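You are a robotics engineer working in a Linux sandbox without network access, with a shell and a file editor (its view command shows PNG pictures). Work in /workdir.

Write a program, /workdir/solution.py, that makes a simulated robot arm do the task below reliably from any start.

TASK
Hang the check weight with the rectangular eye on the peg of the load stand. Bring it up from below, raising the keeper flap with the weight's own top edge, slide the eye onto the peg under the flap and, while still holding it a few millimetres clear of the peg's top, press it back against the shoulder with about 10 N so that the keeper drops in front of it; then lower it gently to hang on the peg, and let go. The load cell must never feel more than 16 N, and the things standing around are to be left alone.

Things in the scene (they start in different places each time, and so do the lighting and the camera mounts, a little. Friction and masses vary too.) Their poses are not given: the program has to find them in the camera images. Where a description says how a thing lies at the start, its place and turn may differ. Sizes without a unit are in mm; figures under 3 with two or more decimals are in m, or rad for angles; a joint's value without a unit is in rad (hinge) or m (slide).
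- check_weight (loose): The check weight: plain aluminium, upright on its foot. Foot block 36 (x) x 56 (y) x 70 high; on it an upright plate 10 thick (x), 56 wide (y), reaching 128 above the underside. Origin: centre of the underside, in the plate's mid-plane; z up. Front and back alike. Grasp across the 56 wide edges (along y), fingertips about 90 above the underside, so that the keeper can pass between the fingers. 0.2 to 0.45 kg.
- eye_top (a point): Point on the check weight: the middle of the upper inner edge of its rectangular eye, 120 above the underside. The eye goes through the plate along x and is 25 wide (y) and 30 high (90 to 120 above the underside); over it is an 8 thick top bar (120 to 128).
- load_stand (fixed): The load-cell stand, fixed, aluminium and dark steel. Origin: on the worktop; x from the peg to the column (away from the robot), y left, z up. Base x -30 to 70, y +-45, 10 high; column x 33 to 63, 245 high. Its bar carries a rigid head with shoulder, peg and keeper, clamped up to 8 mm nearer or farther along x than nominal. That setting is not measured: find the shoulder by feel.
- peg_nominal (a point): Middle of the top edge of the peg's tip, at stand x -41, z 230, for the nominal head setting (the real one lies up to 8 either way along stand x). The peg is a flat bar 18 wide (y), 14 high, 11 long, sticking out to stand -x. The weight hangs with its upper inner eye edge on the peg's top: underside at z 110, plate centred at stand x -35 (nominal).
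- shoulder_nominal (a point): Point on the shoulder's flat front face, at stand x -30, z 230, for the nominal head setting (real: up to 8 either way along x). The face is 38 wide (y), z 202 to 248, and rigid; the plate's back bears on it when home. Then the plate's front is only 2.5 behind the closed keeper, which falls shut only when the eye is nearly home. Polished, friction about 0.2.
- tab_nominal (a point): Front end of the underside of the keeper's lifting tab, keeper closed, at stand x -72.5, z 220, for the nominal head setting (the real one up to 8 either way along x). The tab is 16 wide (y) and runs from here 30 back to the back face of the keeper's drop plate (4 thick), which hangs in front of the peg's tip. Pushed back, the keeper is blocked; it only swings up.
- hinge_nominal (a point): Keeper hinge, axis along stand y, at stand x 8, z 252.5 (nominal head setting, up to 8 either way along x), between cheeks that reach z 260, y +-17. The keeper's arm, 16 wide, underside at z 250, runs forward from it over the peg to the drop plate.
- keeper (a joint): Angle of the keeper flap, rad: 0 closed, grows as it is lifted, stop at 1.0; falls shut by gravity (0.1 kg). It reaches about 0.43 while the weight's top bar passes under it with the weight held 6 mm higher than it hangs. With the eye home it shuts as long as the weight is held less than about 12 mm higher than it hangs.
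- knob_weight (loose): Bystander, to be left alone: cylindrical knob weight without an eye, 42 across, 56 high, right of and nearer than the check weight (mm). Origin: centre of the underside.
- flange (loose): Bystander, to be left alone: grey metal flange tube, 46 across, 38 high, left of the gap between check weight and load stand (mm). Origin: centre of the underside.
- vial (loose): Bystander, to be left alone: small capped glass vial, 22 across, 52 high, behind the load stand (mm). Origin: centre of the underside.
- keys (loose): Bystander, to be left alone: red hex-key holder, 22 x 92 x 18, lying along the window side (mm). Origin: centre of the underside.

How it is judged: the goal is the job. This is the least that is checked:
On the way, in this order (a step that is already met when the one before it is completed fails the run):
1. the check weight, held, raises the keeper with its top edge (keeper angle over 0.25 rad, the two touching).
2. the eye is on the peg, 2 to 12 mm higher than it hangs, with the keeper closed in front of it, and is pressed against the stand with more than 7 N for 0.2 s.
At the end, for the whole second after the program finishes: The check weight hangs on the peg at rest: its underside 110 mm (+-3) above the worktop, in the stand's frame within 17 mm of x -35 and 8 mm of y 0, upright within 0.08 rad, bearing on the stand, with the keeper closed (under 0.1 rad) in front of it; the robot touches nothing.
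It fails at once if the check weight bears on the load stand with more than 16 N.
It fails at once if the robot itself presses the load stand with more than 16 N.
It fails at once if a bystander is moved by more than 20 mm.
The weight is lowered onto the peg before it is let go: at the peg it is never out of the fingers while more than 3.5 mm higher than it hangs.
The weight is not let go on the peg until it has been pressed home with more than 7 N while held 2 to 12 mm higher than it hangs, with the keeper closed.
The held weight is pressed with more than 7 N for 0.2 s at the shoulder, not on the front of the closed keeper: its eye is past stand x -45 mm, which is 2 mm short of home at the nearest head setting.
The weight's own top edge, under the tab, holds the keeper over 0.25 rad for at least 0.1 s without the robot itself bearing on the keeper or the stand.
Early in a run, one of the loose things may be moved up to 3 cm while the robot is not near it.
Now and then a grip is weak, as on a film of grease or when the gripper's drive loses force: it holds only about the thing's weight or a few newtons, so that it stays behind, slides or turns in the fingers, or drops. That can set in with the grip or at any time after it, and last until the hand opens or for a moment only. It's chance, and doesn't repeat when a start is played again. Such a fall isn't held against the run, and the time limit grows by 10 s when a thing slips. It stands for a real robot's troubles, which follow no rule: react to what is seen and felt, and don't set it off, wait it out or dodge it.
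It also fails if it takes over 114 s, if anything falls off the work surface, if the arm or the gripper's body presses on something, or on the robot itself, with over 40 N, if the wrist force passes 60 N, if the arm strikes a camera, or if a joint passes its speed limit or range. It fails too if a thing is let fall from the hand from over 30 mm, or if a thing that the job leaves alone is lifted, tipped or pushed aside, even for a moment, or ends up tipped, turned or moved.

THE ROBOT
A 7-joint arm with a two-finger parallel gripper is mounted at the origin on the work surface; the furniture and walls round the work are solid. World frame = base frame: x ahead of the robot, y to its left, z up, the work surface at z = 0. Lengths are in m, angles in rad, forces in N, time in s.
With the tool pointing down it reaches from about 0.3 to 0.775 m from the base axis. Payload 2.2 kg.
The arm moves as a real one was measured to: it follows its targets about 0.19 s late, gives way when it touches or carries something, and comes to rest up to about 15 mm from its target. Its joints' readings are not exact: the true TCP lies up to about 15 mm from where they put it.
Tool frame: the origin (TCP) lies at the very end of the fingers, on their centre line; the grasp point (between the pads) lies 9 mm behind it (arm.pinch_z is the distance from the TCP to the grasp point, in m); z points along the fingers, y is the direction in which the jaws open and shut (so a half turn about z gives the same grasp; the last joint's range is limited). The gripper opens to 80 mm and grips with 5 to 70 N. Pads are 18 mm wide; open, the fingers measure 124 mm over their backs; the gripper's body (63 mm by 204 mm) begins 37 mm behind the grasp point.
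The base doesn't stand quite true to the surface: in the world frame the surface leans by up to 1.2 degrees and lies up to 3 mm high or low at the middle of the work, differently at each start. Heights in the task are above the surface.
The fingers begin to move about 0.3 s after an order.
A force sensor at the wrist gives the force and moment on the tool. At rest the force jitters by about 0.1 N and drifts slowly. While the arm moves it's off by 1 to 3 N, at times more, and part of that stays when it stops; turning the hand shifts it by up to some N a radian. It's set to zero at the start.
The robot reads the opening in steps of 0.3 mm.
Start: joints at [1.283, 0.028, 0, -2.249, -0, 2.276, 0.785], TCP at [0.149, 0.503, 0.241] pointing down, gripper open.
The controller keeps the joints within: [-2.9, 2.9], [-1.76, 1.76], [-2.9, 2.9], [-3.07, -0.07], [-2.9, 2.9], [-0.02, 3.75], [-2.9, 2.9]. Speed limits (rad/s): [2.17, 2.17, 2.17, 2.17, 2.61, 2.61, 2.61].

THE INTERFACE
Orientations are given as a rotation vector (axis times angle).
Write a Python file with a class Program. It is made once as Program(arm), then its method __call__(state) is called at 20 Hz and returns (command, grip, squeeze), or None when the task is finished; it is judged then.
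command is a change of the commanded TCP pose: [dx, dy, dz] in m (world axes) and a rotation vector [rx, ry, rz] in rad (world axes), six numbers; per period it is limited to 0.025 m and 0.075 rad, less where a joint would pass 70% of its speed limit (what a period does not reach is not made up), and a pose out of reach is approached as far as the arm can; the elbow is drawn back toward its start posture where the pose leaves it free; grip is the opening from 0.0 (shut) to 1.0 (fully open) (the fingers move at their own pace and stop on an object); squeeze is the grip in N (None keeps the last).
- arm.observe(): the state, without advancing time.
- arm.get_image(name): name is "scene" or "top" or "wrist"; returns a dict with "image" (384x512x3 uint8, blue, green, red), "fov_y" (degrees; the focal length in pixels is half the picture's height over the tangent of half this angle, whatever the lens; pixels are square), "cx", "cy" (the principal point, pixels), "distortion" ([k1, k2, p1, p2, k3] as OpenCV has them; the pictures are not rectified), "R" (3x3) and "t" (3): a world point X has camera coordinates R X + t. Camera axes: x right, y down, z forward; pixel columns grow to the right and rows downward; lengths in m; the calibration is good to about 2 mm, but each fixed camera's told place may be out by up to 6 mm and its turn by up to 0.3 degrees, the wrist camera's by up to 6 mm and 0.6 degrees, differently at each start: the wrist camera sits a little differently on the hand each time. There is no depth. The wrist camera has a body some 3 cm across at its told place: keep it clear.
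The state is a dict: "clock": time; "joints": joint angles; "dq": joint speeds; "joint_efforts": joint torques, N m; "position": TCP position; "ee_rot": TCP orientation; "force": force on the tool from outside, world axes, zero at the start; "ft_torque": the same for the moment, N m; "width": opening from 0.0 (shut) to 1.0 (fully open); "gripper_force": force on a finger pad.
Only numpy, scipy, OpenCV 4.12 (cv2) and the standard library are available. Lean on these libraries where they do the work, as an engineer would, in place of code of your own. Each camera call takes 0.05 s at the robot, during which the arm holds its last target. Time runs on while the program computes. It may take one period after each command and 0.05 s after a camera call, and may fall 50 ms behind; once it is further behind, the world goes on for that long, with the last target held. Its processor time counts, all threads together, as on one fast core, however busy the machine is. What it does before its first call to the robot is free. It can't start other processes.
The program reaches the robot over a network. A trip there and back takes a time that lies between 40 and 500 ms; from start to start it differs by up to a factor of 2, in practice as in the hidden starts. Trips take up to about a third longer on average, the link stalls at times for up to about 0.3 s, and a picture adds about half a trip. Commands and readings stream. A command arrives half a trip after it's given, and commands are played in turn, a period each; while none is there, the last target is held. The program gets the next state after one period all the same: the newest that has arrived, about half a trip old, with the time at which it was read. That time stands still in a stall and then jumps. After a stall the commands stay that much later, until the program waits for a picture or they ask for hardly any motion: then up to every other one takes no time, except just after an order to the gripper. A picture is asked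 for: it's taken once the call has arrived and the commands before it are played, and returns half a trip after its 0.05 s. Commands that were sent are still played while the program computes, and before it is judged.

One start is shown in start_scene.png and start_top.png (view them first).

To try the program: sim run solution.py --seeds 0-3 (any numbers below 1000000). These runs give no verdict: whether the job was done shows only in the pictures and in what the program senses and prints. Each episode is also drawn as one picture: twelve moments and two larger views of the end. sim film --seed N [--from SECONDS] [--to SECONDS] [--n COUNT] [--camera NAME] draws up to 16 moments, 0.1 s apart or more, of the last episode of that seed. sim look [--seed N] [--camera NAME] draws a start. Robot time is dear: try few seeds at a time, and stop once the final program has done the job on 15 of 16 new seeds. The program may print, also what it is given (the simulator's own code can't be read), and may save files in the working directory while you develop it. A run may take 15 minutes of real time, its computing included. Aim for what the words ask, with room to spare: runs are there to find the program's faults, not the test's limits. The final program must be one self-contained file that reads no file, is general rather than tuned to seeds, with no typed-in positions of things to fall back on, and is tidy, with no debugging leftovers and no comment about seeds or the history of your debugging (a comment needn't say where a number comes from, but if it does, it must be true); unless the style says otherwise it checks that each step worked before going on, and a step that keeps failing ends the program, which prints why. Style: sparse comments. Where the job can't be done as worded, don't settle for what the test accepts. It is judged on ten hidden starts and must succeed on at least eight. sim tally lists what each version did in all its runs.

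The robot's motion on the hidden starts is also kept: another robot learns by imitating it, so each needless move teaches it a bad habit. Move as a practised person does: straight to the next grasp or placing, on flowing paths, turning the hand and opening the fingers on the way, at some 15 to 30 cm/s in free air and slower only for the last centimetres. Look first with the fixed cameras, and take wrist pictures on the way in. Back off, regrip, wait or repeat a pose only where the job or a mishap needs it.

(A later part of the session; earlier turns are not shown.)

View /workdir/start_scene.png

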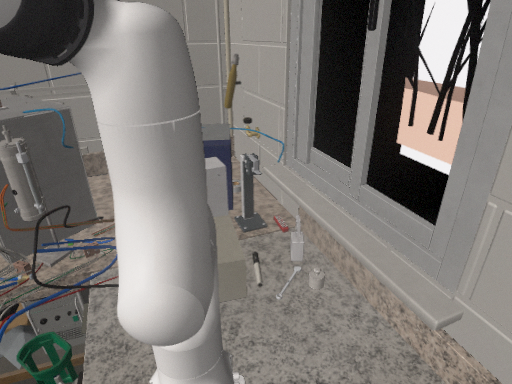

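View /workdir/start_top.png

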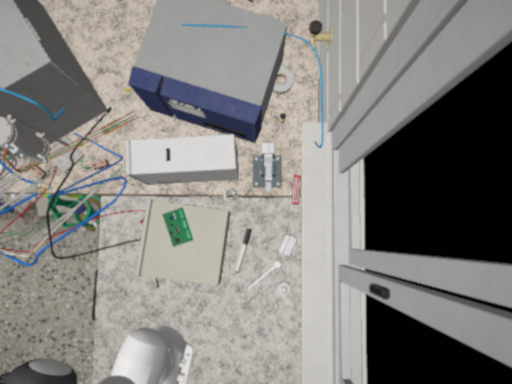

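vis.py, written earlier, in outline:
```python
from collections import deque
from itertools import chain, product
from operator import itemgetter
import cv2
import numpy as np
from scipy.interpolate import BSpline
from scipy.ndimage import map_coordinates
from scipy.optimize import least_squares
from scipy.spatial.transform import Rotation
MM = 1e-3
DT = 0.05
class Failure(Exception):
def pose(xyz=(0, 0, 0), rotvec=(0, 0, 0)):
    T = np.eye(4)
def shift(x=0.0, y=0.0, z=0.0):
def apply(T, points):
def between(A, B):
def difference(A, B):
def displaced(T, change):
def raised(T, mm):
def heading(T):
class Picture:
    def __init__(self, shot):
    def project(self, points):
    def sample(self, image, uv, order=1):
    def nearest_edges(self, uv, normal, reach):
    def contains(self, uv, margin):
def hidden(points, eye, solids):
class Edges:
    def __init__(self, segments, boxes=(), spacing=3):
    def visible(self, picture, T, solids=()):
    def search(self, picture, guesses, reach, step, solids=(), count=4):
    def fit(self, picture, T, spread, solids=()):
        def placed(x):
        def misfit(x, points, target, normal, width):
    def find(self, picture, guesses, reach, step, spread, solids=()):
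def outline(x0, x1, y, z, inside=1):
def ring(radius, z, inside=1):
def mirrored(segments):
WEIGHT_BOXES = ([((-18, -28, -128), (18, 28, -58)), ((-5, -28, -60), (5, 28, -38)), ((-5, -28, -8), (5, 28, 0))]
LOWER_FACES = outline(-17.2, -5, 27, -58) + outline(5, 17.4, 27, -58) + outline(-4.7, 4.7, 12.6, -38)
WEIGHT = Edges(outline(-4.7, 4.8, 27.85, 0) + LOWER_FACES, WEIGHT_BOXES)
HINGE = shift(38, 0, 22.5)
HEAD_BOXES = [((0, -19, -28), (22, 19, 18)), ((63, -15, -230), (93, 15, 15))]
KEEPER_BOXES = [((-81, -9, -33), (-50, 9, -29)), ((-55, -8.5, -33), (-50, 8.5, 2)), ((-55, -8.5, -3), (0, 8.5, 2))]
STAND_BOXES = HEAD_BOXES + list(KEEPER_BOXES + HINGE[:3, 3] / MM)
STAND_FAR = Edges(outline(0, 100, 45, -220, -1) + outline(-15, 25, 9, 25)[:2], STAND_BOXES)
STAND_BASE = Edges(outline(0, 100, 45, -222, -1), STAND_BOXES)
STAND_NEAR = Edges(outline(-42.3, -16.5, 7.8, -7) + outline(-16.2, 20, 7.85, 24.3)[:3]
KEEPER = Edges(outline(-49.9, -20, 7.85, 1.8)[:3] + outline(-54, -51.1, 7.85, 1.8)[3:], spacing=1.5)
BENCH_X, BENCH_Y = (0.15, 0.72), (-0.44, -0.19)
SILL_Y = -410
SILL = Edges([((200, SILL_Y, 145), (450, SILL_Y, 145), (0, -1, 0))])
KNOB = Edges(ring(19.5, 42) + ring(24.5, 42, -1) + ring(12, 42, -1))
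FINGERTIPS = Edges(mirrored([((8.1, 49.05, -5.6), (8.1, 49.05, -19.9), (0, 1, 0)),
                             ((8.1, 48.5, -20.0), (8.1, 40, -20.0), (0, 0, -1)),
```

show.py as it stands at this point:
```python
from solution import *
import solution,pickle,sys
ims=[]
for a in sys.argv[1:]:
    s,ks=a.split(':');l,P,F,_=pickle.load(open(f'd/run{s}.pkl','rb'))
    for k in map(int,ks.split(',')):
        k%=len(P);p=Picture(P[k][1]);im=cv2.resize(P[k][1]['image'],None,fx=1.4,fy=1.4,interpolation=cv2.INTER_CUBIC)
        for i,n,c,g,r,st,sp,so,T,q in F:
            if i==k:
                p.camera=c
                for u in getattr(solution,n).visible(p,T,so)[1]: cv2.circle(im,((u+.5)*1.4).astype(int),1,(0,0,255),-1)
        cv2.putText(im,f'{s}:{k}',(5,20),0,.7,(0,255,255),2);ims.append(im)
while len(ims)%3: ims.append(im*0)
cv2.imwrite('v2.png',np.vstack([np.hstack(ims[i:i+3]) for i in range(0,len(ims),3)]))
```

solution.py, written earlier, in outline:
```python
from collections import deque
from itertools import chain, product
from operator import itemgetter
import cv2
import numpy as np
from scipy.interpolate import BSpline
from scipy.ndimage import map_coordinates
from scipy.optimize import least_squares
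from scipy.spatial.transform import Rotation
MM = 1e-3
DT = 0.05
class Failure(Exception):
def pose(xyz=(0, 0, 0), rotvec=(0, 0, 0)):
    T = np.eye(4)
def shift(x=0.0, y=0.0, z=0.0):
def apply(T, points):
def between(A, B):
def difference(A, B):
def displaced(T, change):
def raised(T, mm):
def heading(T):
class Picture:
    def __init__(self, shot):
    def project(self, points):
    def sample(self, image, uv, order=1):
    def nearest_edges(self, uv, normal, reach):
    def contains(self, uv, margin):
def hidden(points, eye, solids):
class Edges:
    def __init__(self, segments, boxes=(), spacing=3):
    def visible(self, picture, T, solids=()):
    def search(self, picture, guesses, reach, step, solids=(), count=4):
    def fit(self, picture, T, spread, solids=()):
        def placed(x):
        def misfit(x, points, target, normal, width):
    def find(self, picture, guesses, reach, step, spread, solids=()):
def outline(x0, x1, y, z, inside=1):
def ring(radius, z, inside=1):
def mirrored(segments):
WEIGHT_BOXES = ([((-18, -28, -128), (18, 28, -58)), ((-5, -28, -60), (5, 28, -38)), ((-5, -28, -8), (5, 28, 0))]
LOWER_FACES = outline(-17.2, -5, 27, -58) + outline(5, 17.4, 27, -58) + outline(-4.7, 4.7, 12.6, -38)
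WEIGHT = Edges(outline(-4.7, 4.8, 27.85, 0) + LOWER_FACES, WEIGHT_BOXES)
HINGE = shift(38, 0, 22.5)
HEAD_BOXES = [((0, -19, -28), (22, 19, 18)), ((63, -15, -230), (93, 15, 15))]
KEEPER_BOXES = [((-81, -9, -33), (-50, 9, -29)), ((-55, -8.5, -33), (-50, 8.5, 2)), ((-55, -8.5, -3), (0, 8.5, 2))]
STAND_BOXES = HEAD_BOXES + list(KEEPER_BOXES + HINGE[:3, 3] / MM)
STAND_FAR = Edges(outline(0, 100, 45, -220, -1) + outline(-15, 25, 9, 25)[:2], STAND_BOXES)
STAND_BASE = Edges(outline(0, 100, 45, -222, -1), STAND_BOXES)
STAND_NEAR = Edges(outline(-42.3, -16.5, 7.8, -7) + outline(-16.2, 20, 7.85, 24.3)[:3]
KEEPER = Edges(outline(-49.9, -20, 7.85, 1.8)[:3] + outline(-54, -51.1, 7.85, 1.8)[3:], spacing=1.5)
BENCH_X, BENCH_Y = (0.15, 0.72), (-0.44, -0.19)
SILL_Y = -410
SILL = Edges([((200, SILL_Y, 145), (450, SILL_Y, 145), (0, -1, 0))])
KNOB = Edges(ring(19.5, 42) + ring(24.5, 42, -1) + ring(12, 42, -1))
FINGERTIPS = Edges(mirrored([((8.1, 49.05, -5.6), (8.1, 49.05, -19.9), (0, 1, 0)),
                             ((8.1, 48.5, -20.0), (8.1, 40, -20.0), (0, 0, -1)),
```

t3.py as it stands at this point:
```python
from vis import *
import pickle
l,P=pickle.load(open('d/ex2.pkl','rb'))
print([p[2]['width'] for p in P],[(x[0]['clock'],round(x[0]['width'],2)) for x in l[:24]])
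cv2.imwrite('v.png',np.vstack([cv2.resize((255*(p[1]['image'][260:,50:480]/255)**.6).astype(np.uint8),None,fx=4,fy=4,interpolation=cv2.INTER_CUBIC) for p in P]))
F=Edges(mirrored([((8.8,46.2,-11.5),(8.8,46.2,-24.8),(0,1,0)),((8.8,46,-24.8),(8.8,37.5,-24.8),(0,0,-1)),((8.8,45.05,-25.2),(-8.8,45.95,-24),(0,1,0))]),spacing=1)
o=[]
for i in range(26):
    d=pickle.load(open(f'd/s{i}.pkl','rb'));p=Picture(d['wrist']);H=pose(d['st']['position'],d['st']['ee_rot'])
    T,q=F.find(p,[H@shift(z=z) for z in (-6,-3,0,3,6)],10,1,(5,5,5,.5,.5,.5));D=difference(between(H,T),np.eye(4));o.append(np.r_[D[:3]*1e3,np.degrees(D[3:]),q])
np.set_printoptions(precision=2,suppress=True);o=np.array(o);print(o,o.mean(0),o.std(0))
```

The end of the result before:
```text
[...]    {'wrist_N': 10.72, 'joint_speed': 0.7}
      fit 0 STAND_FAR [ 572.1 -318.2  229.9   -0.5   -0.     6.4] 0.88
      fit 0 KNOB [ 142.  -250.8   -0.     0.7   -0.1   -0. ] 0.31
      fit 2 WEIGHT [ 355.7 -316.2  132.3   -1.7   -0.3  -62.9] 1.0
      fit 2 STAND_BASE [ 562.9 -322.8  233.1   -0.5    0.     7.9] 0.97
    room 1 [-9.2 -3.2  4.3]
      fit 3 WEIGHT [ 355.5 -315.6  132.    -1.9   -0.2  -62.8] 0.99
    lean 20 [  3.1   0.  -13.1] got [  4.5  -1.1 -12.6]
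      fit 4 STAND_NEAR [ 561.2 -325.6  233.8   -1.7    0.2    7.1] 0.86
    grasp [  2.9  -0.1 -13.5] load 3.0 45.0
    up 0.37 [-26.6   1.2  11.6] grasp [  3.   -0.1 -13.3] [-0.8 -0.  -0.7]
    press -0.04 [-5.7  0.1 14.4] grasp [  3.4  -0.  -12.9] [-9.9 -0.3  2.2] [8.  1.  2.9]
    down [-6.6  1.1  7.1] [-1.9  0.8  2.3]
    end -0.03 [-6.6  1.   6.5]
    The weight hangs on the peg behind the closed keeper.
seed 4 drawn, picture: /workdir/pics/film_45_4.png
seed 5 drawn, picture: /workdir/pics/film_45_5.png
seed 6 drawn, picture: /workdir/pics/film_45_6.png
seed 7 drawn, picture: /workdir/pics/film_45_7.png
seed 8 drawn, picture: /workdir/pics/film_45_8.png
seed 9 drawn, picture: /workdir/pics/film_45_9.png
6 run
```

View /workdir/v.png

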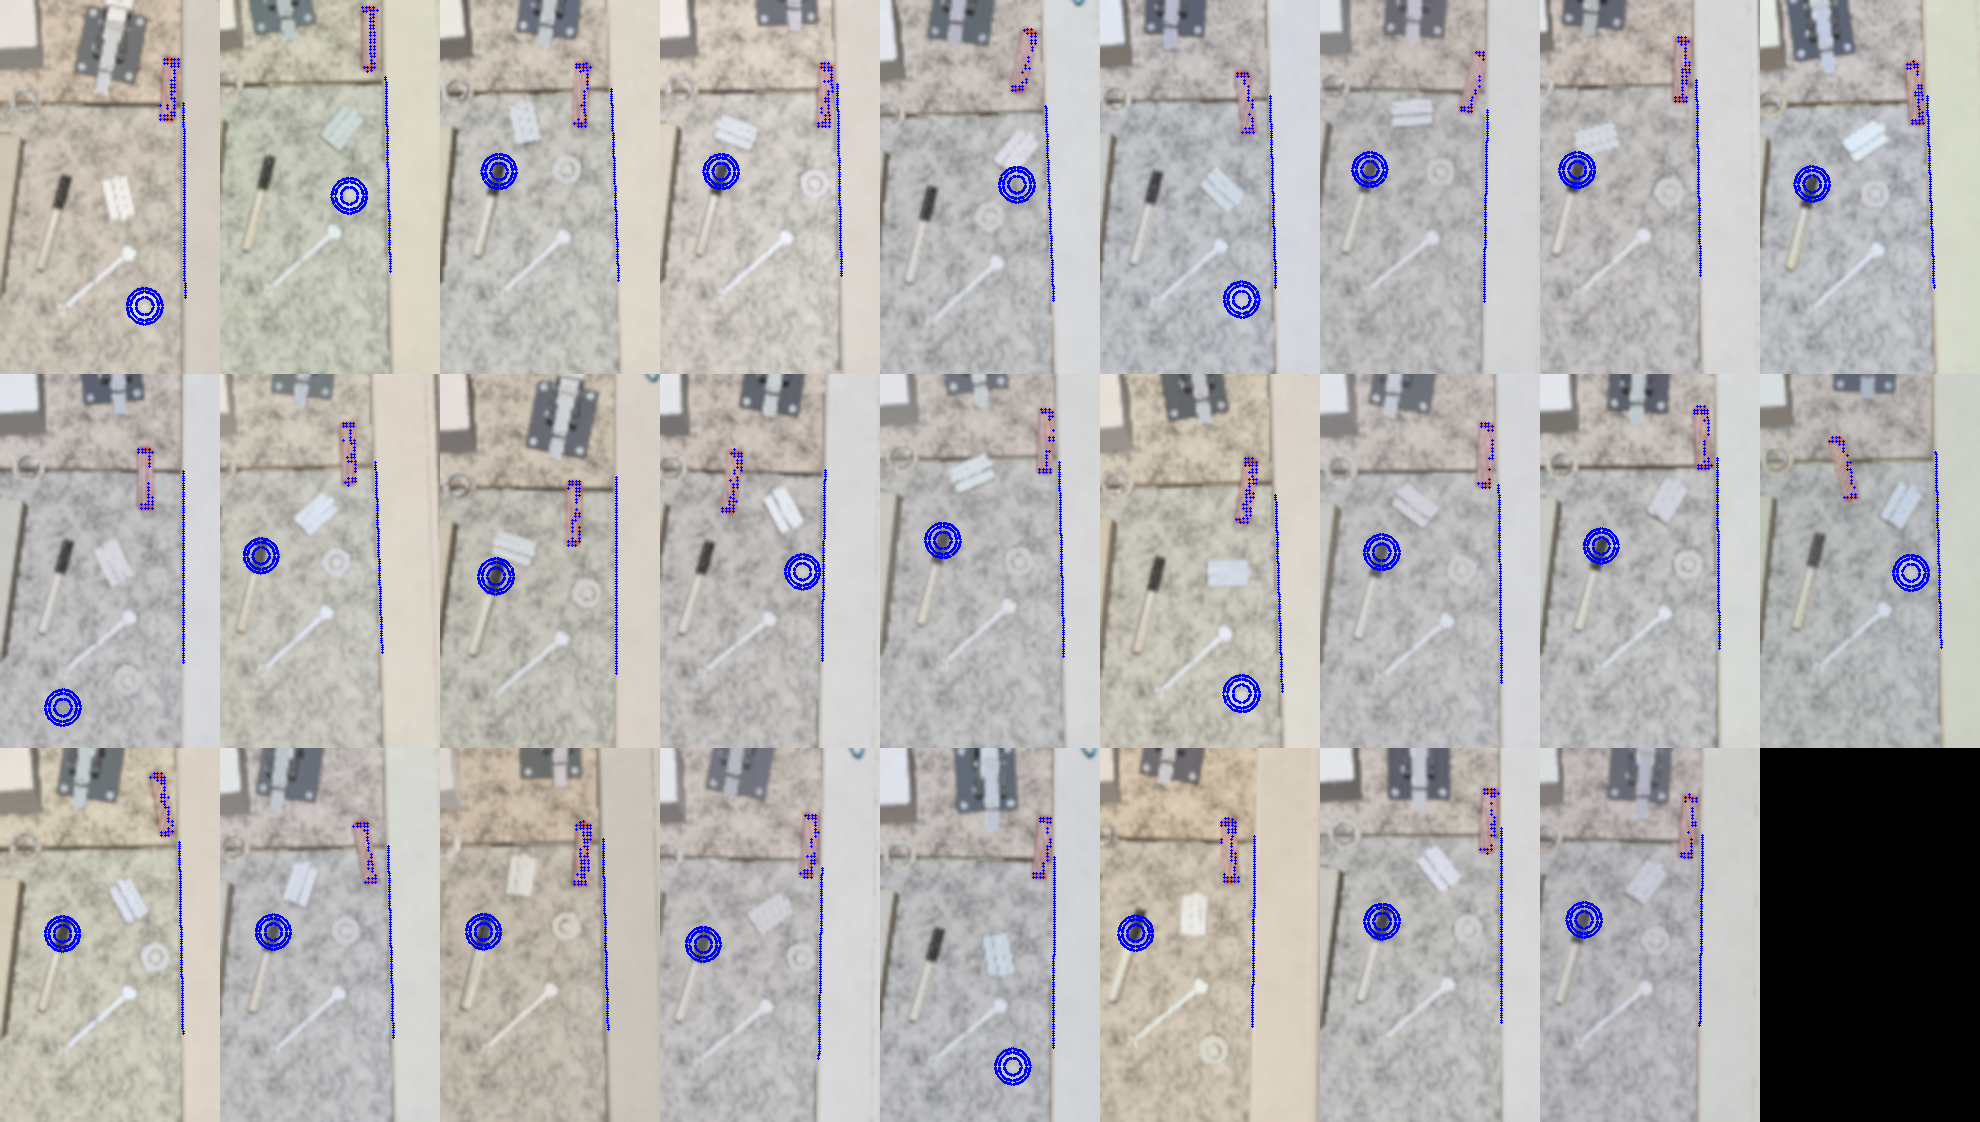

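```bash
cd /workdir; python3 - <<'E'
from solution import *
import pickle
np.set_printoptions(precision=1,suppress=True,linewidth=170)
l=pickle.load(open('d/run7.pkl','rb'))[0];F=np.array([x[0]['force'] for x in l]);M=np.array([x[0]['ft_torque'] for x in l]);last=-99
for i in range(10,len(l)):
    st,w,t,e,tr,se,pu,S,G=l[i];H=pose(st['position'],st['ee_rot'])
    if np.linalg.norm(F[i]-F[i-8])>4 and H[0,3]>.48 and i>last+60:
        last=i
        for k in range(i-3,i+12,3):
            st=l[k][0];H=pose(st['position'],st['ee_rot']);print(st['clock'],H[:3,3]*1e3,between(S,H@np.linalg.inv(G))[:3,3]*1e3,F[k]-F[i-8],(M[k]-M[i-8])*1e3,round(st['gripper_force']))
        print()
E
cat > t8.py <<'E'
from vis import *
import pickle
D=[Picture(pickle.load(open(f'd/s{i}.pkl','rb'))['top']) for i in range(26)];L=pickle.load(open('d/lay.pkl','rb'));ref=None
pat=[(-29, 29, 29, 0), (-20, 20, 12, 1), (-12, 12, 20, 1)]
for name,k,r in [('ref',.15,0),('b',0,0),('b.07',.07,0),('r.2',.05,.2),('r.5',.05,.5),('r.3,.15',.15,.3)]:
    o=[]
    for p,(S,W) in zip(D,L):
        b,g,rr=np.log(p.colour+1).transpose(2,0,1);im=b-rr+k*p.grey-r*np.hypot(*np.gradient(p.grey))
        T,q=match_from_above(p,im,.04,(max(.16,W[0,3]-.2),W[0,3]-.045),pat,[0]);o.append([*T[:2,3]*1e3,q])
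    o=np.array(o);ref=o if ref is None else ref
    print(name,o[:,2].min().round(2),[(i,o[i].round(1).tolist()) for i in range(26) if i in(5,9,16,22) or abs(o[i]-ref[i]).max()>8])
E
python3 t8.py; python3 show.py 7:4 6:7,8 8:6,7,8
```

View /workdir/v2.png

```text
15.6417 [ 505.4 -284.3  208.7] [-52.   -2.7 -11.5] [ 0.3 -0.6  0. ] [16.3  3.3 -5.1] 45
15.8 [ 514.6 -285.2  209.6] [-42.7  -2.6 -10.8] [-8.3 -0.4  1.4] [   3.3 1515.   467. ] 52
15.9583 [ 519.9 -287.6  211. ] [-37.3  -4.4  -9.5] [ 0.1 -1.5 -0.5] [-139.8    4.9  -67.3] 46
16.1083 [ 526.6 -288.1  218.2] [-30.4  -4.4  -2.4] [-0.1 -0.5 -0.5] [-114.9  109.9  -50.5] 46
16.2583 [ 531.  -286.8  223.3] [-26.1  -2.7   2.6] [ 0.2  0.1 -1.2] [ -8.8 198.1   4.9] 70

32.6 [ 506.7 -278.   207.8] [-51.7   3.3 -13.1] [ 0.2 -0.2 -0.2] [-29.   -7.5  -9.1] 45
32.7333 [ 513.4 -278.8  208.7] [-44.8   3.1 -12.2] [-9.6  2.1  5.3] [ 614.3 1305.2  680.5] 50
32.8833 [ 513.3 -278.8  208.7] [-44.7   3.1 -12.2] [-8.6  1.5 -0.2] [ 258.  1526.   538.8] 49
33.0667 [ 513.  -279.   209.4] [-44.8   2.9 -11.5] [-7.   0.8 -5.9] [-155.8 1725.3  387.6] 48
33.2083 [ 513.3 -280.3  211. ] [-44.3   1.5  -9.9] [-7.5  1.6 -5.6] [ -23.7 1716.6  474.2] 73

50.0583 [ 497.3 -279.4  208.8] [-64.    2.6 -15.6] [-0.5 -0.1 -0. ] [ -1.7 -29.4  -4. ] 45
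50.2083 [ 503.2 -280.4  209.2] [-57.9   2.1 -15.1] [-7.8  1.9  3.5] [ 506.2 1212.   512.3] 49
50.3167 [ 502.9 -280.5  209.3] [-58.   2. -15.] [-8.9  2.3  2. ] [ 483.  1507.8  498.8] 48
50.4917 [ 502.7 -280.6  209.4] [-57.9   1.9 -14.9] [-15.    3.3   2.5] [ 669.5 2454.9  835.1] 51
50.6333 [ 502.6 -280.6  209.6] [-57.9   1.8 -14.6] [-17.1   2.7  -0.6] [ 342.2 2893.3  955.7] 78

65.975 [ 498.7 -279.8  210.4] [-57.1   2.4 -17.1] [0.3 0.3 0.1] [ 12.  -29.2   9.4] 45
66.125 [ 506.6 -280.9  211.3] [-49.1   2.  -16.3] [-11.5   0.8   4.4] [ 242.9 2094.4  829.3] 52
66.2583 [ 506.3 -281.   211.2] [-49.2   2.  -16.4] [-9.3  1.7  1.4] [ 449.1 1647.7  530.3] 49
66.4083 [ 506.3 -281.1  211.5] [-49.1   1.8 -16.2] [-10.1   1.4  -2.7] [ 157.8 1931.6  594.1] 50
66.5667 [ 506.2 -281.2  212. ] [-49.    1.7 -15.7] [-8.7  0.5 -8.4] [-297.  1840.4  502.4] 75

ref 0.45 [(5, [254.0, -342.0, 0.5]), (9, [256.0, -384.0, 0.5]), (16, [244.0, -392.0, 0.5]), (22, [252.0, -344.0, 0.4])]
b 0.42 [(4, [340.0, -250.0, 0.5]), (5, [266.0, -340.0, 0.4]), (7, [254.0, -344.0, 0.5]), (8, [268.0, -290.0, 0.5]), (9, [258.0, -340.0, 0.4]), (13, [406.0, -286.0, 0.5]), (15, [254.0, -342.0, 0.5]), (16, [210.0, -374.0, 0.5]), (17, [248.0, -342.0, 0.5]), (19, [258.0, -338.0, 0.5]), (21, [258.0, -336.0, 0.5]), (22, [252.0, -350.0, 0.4]), (24, [250.0, -336.0, 0.5]), (25, [246.0, -344.0, 0.5])]
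b.07 0.42 [(4, [250.0, -336.0, 0.5]), (5, [254.0, -344.0, 0.5]), (8, [252.0, -344.0, 0.4]), (9, [258.0, -340.0, 0.5]), (15, [254.0, -342.0, 0.5]), (16, [248.0, -348.0, 0.5]), (17, [248.0, -342.0, 0.5]), (21, [350.0, -286.0, 0.5]), (22, [252.0, -348.0, 0.4]), (25, [246.0, -344.0, 0.5])]
r.2 0.42 [(4, [256.0, -328.0, 0.5]), (5, [254.0, -342.0, 0.4]), (8, [290.0, -212.0, 0.5]), (9, [258.0, -338.0, 0.4]), (15, [254.0, -342.0, 0.5]), (16, [250.0, -350.0, 0.4]), (17, [248.0, -342.0, 0.5]), (21, [258.0, -334.0, 0.5]), (22, [284.0, -210.0, 0.4]), (25, [246.0, -342.0, 0.5])]
r.5 0.38 [(4, [208.0, -348.0, 0.5]), (5, [292.0, -208.0, 0.4]), (8, [288.0, -212.0, 0.5]), (9, [264.0, -392.0, 0.4]), (13, [252.0, -250.0, 0.4]), (15, [238.0, -254.0, 0.4]), (16, [284.0, -214.0, 0.4]), (17, [348.0, -218.0, 0.4]), (19, [262.0, -326.0, 0.4]), (21, [244.0, -248.0, 0.4]), (22, [284.0, -210.0, 0.5]), (25, [284.0, -212.0, 0.5])]
r.3,.15 0.44 [(5, [252.0, -384.0, 0.5]), (8, [248.0, -390.0, 0.5]), (9, [254.0, -384.0, 0.5]), (16, [242.0, -392.0, 0.5]), (22, [250.0, -388.0, 0.4])]
```

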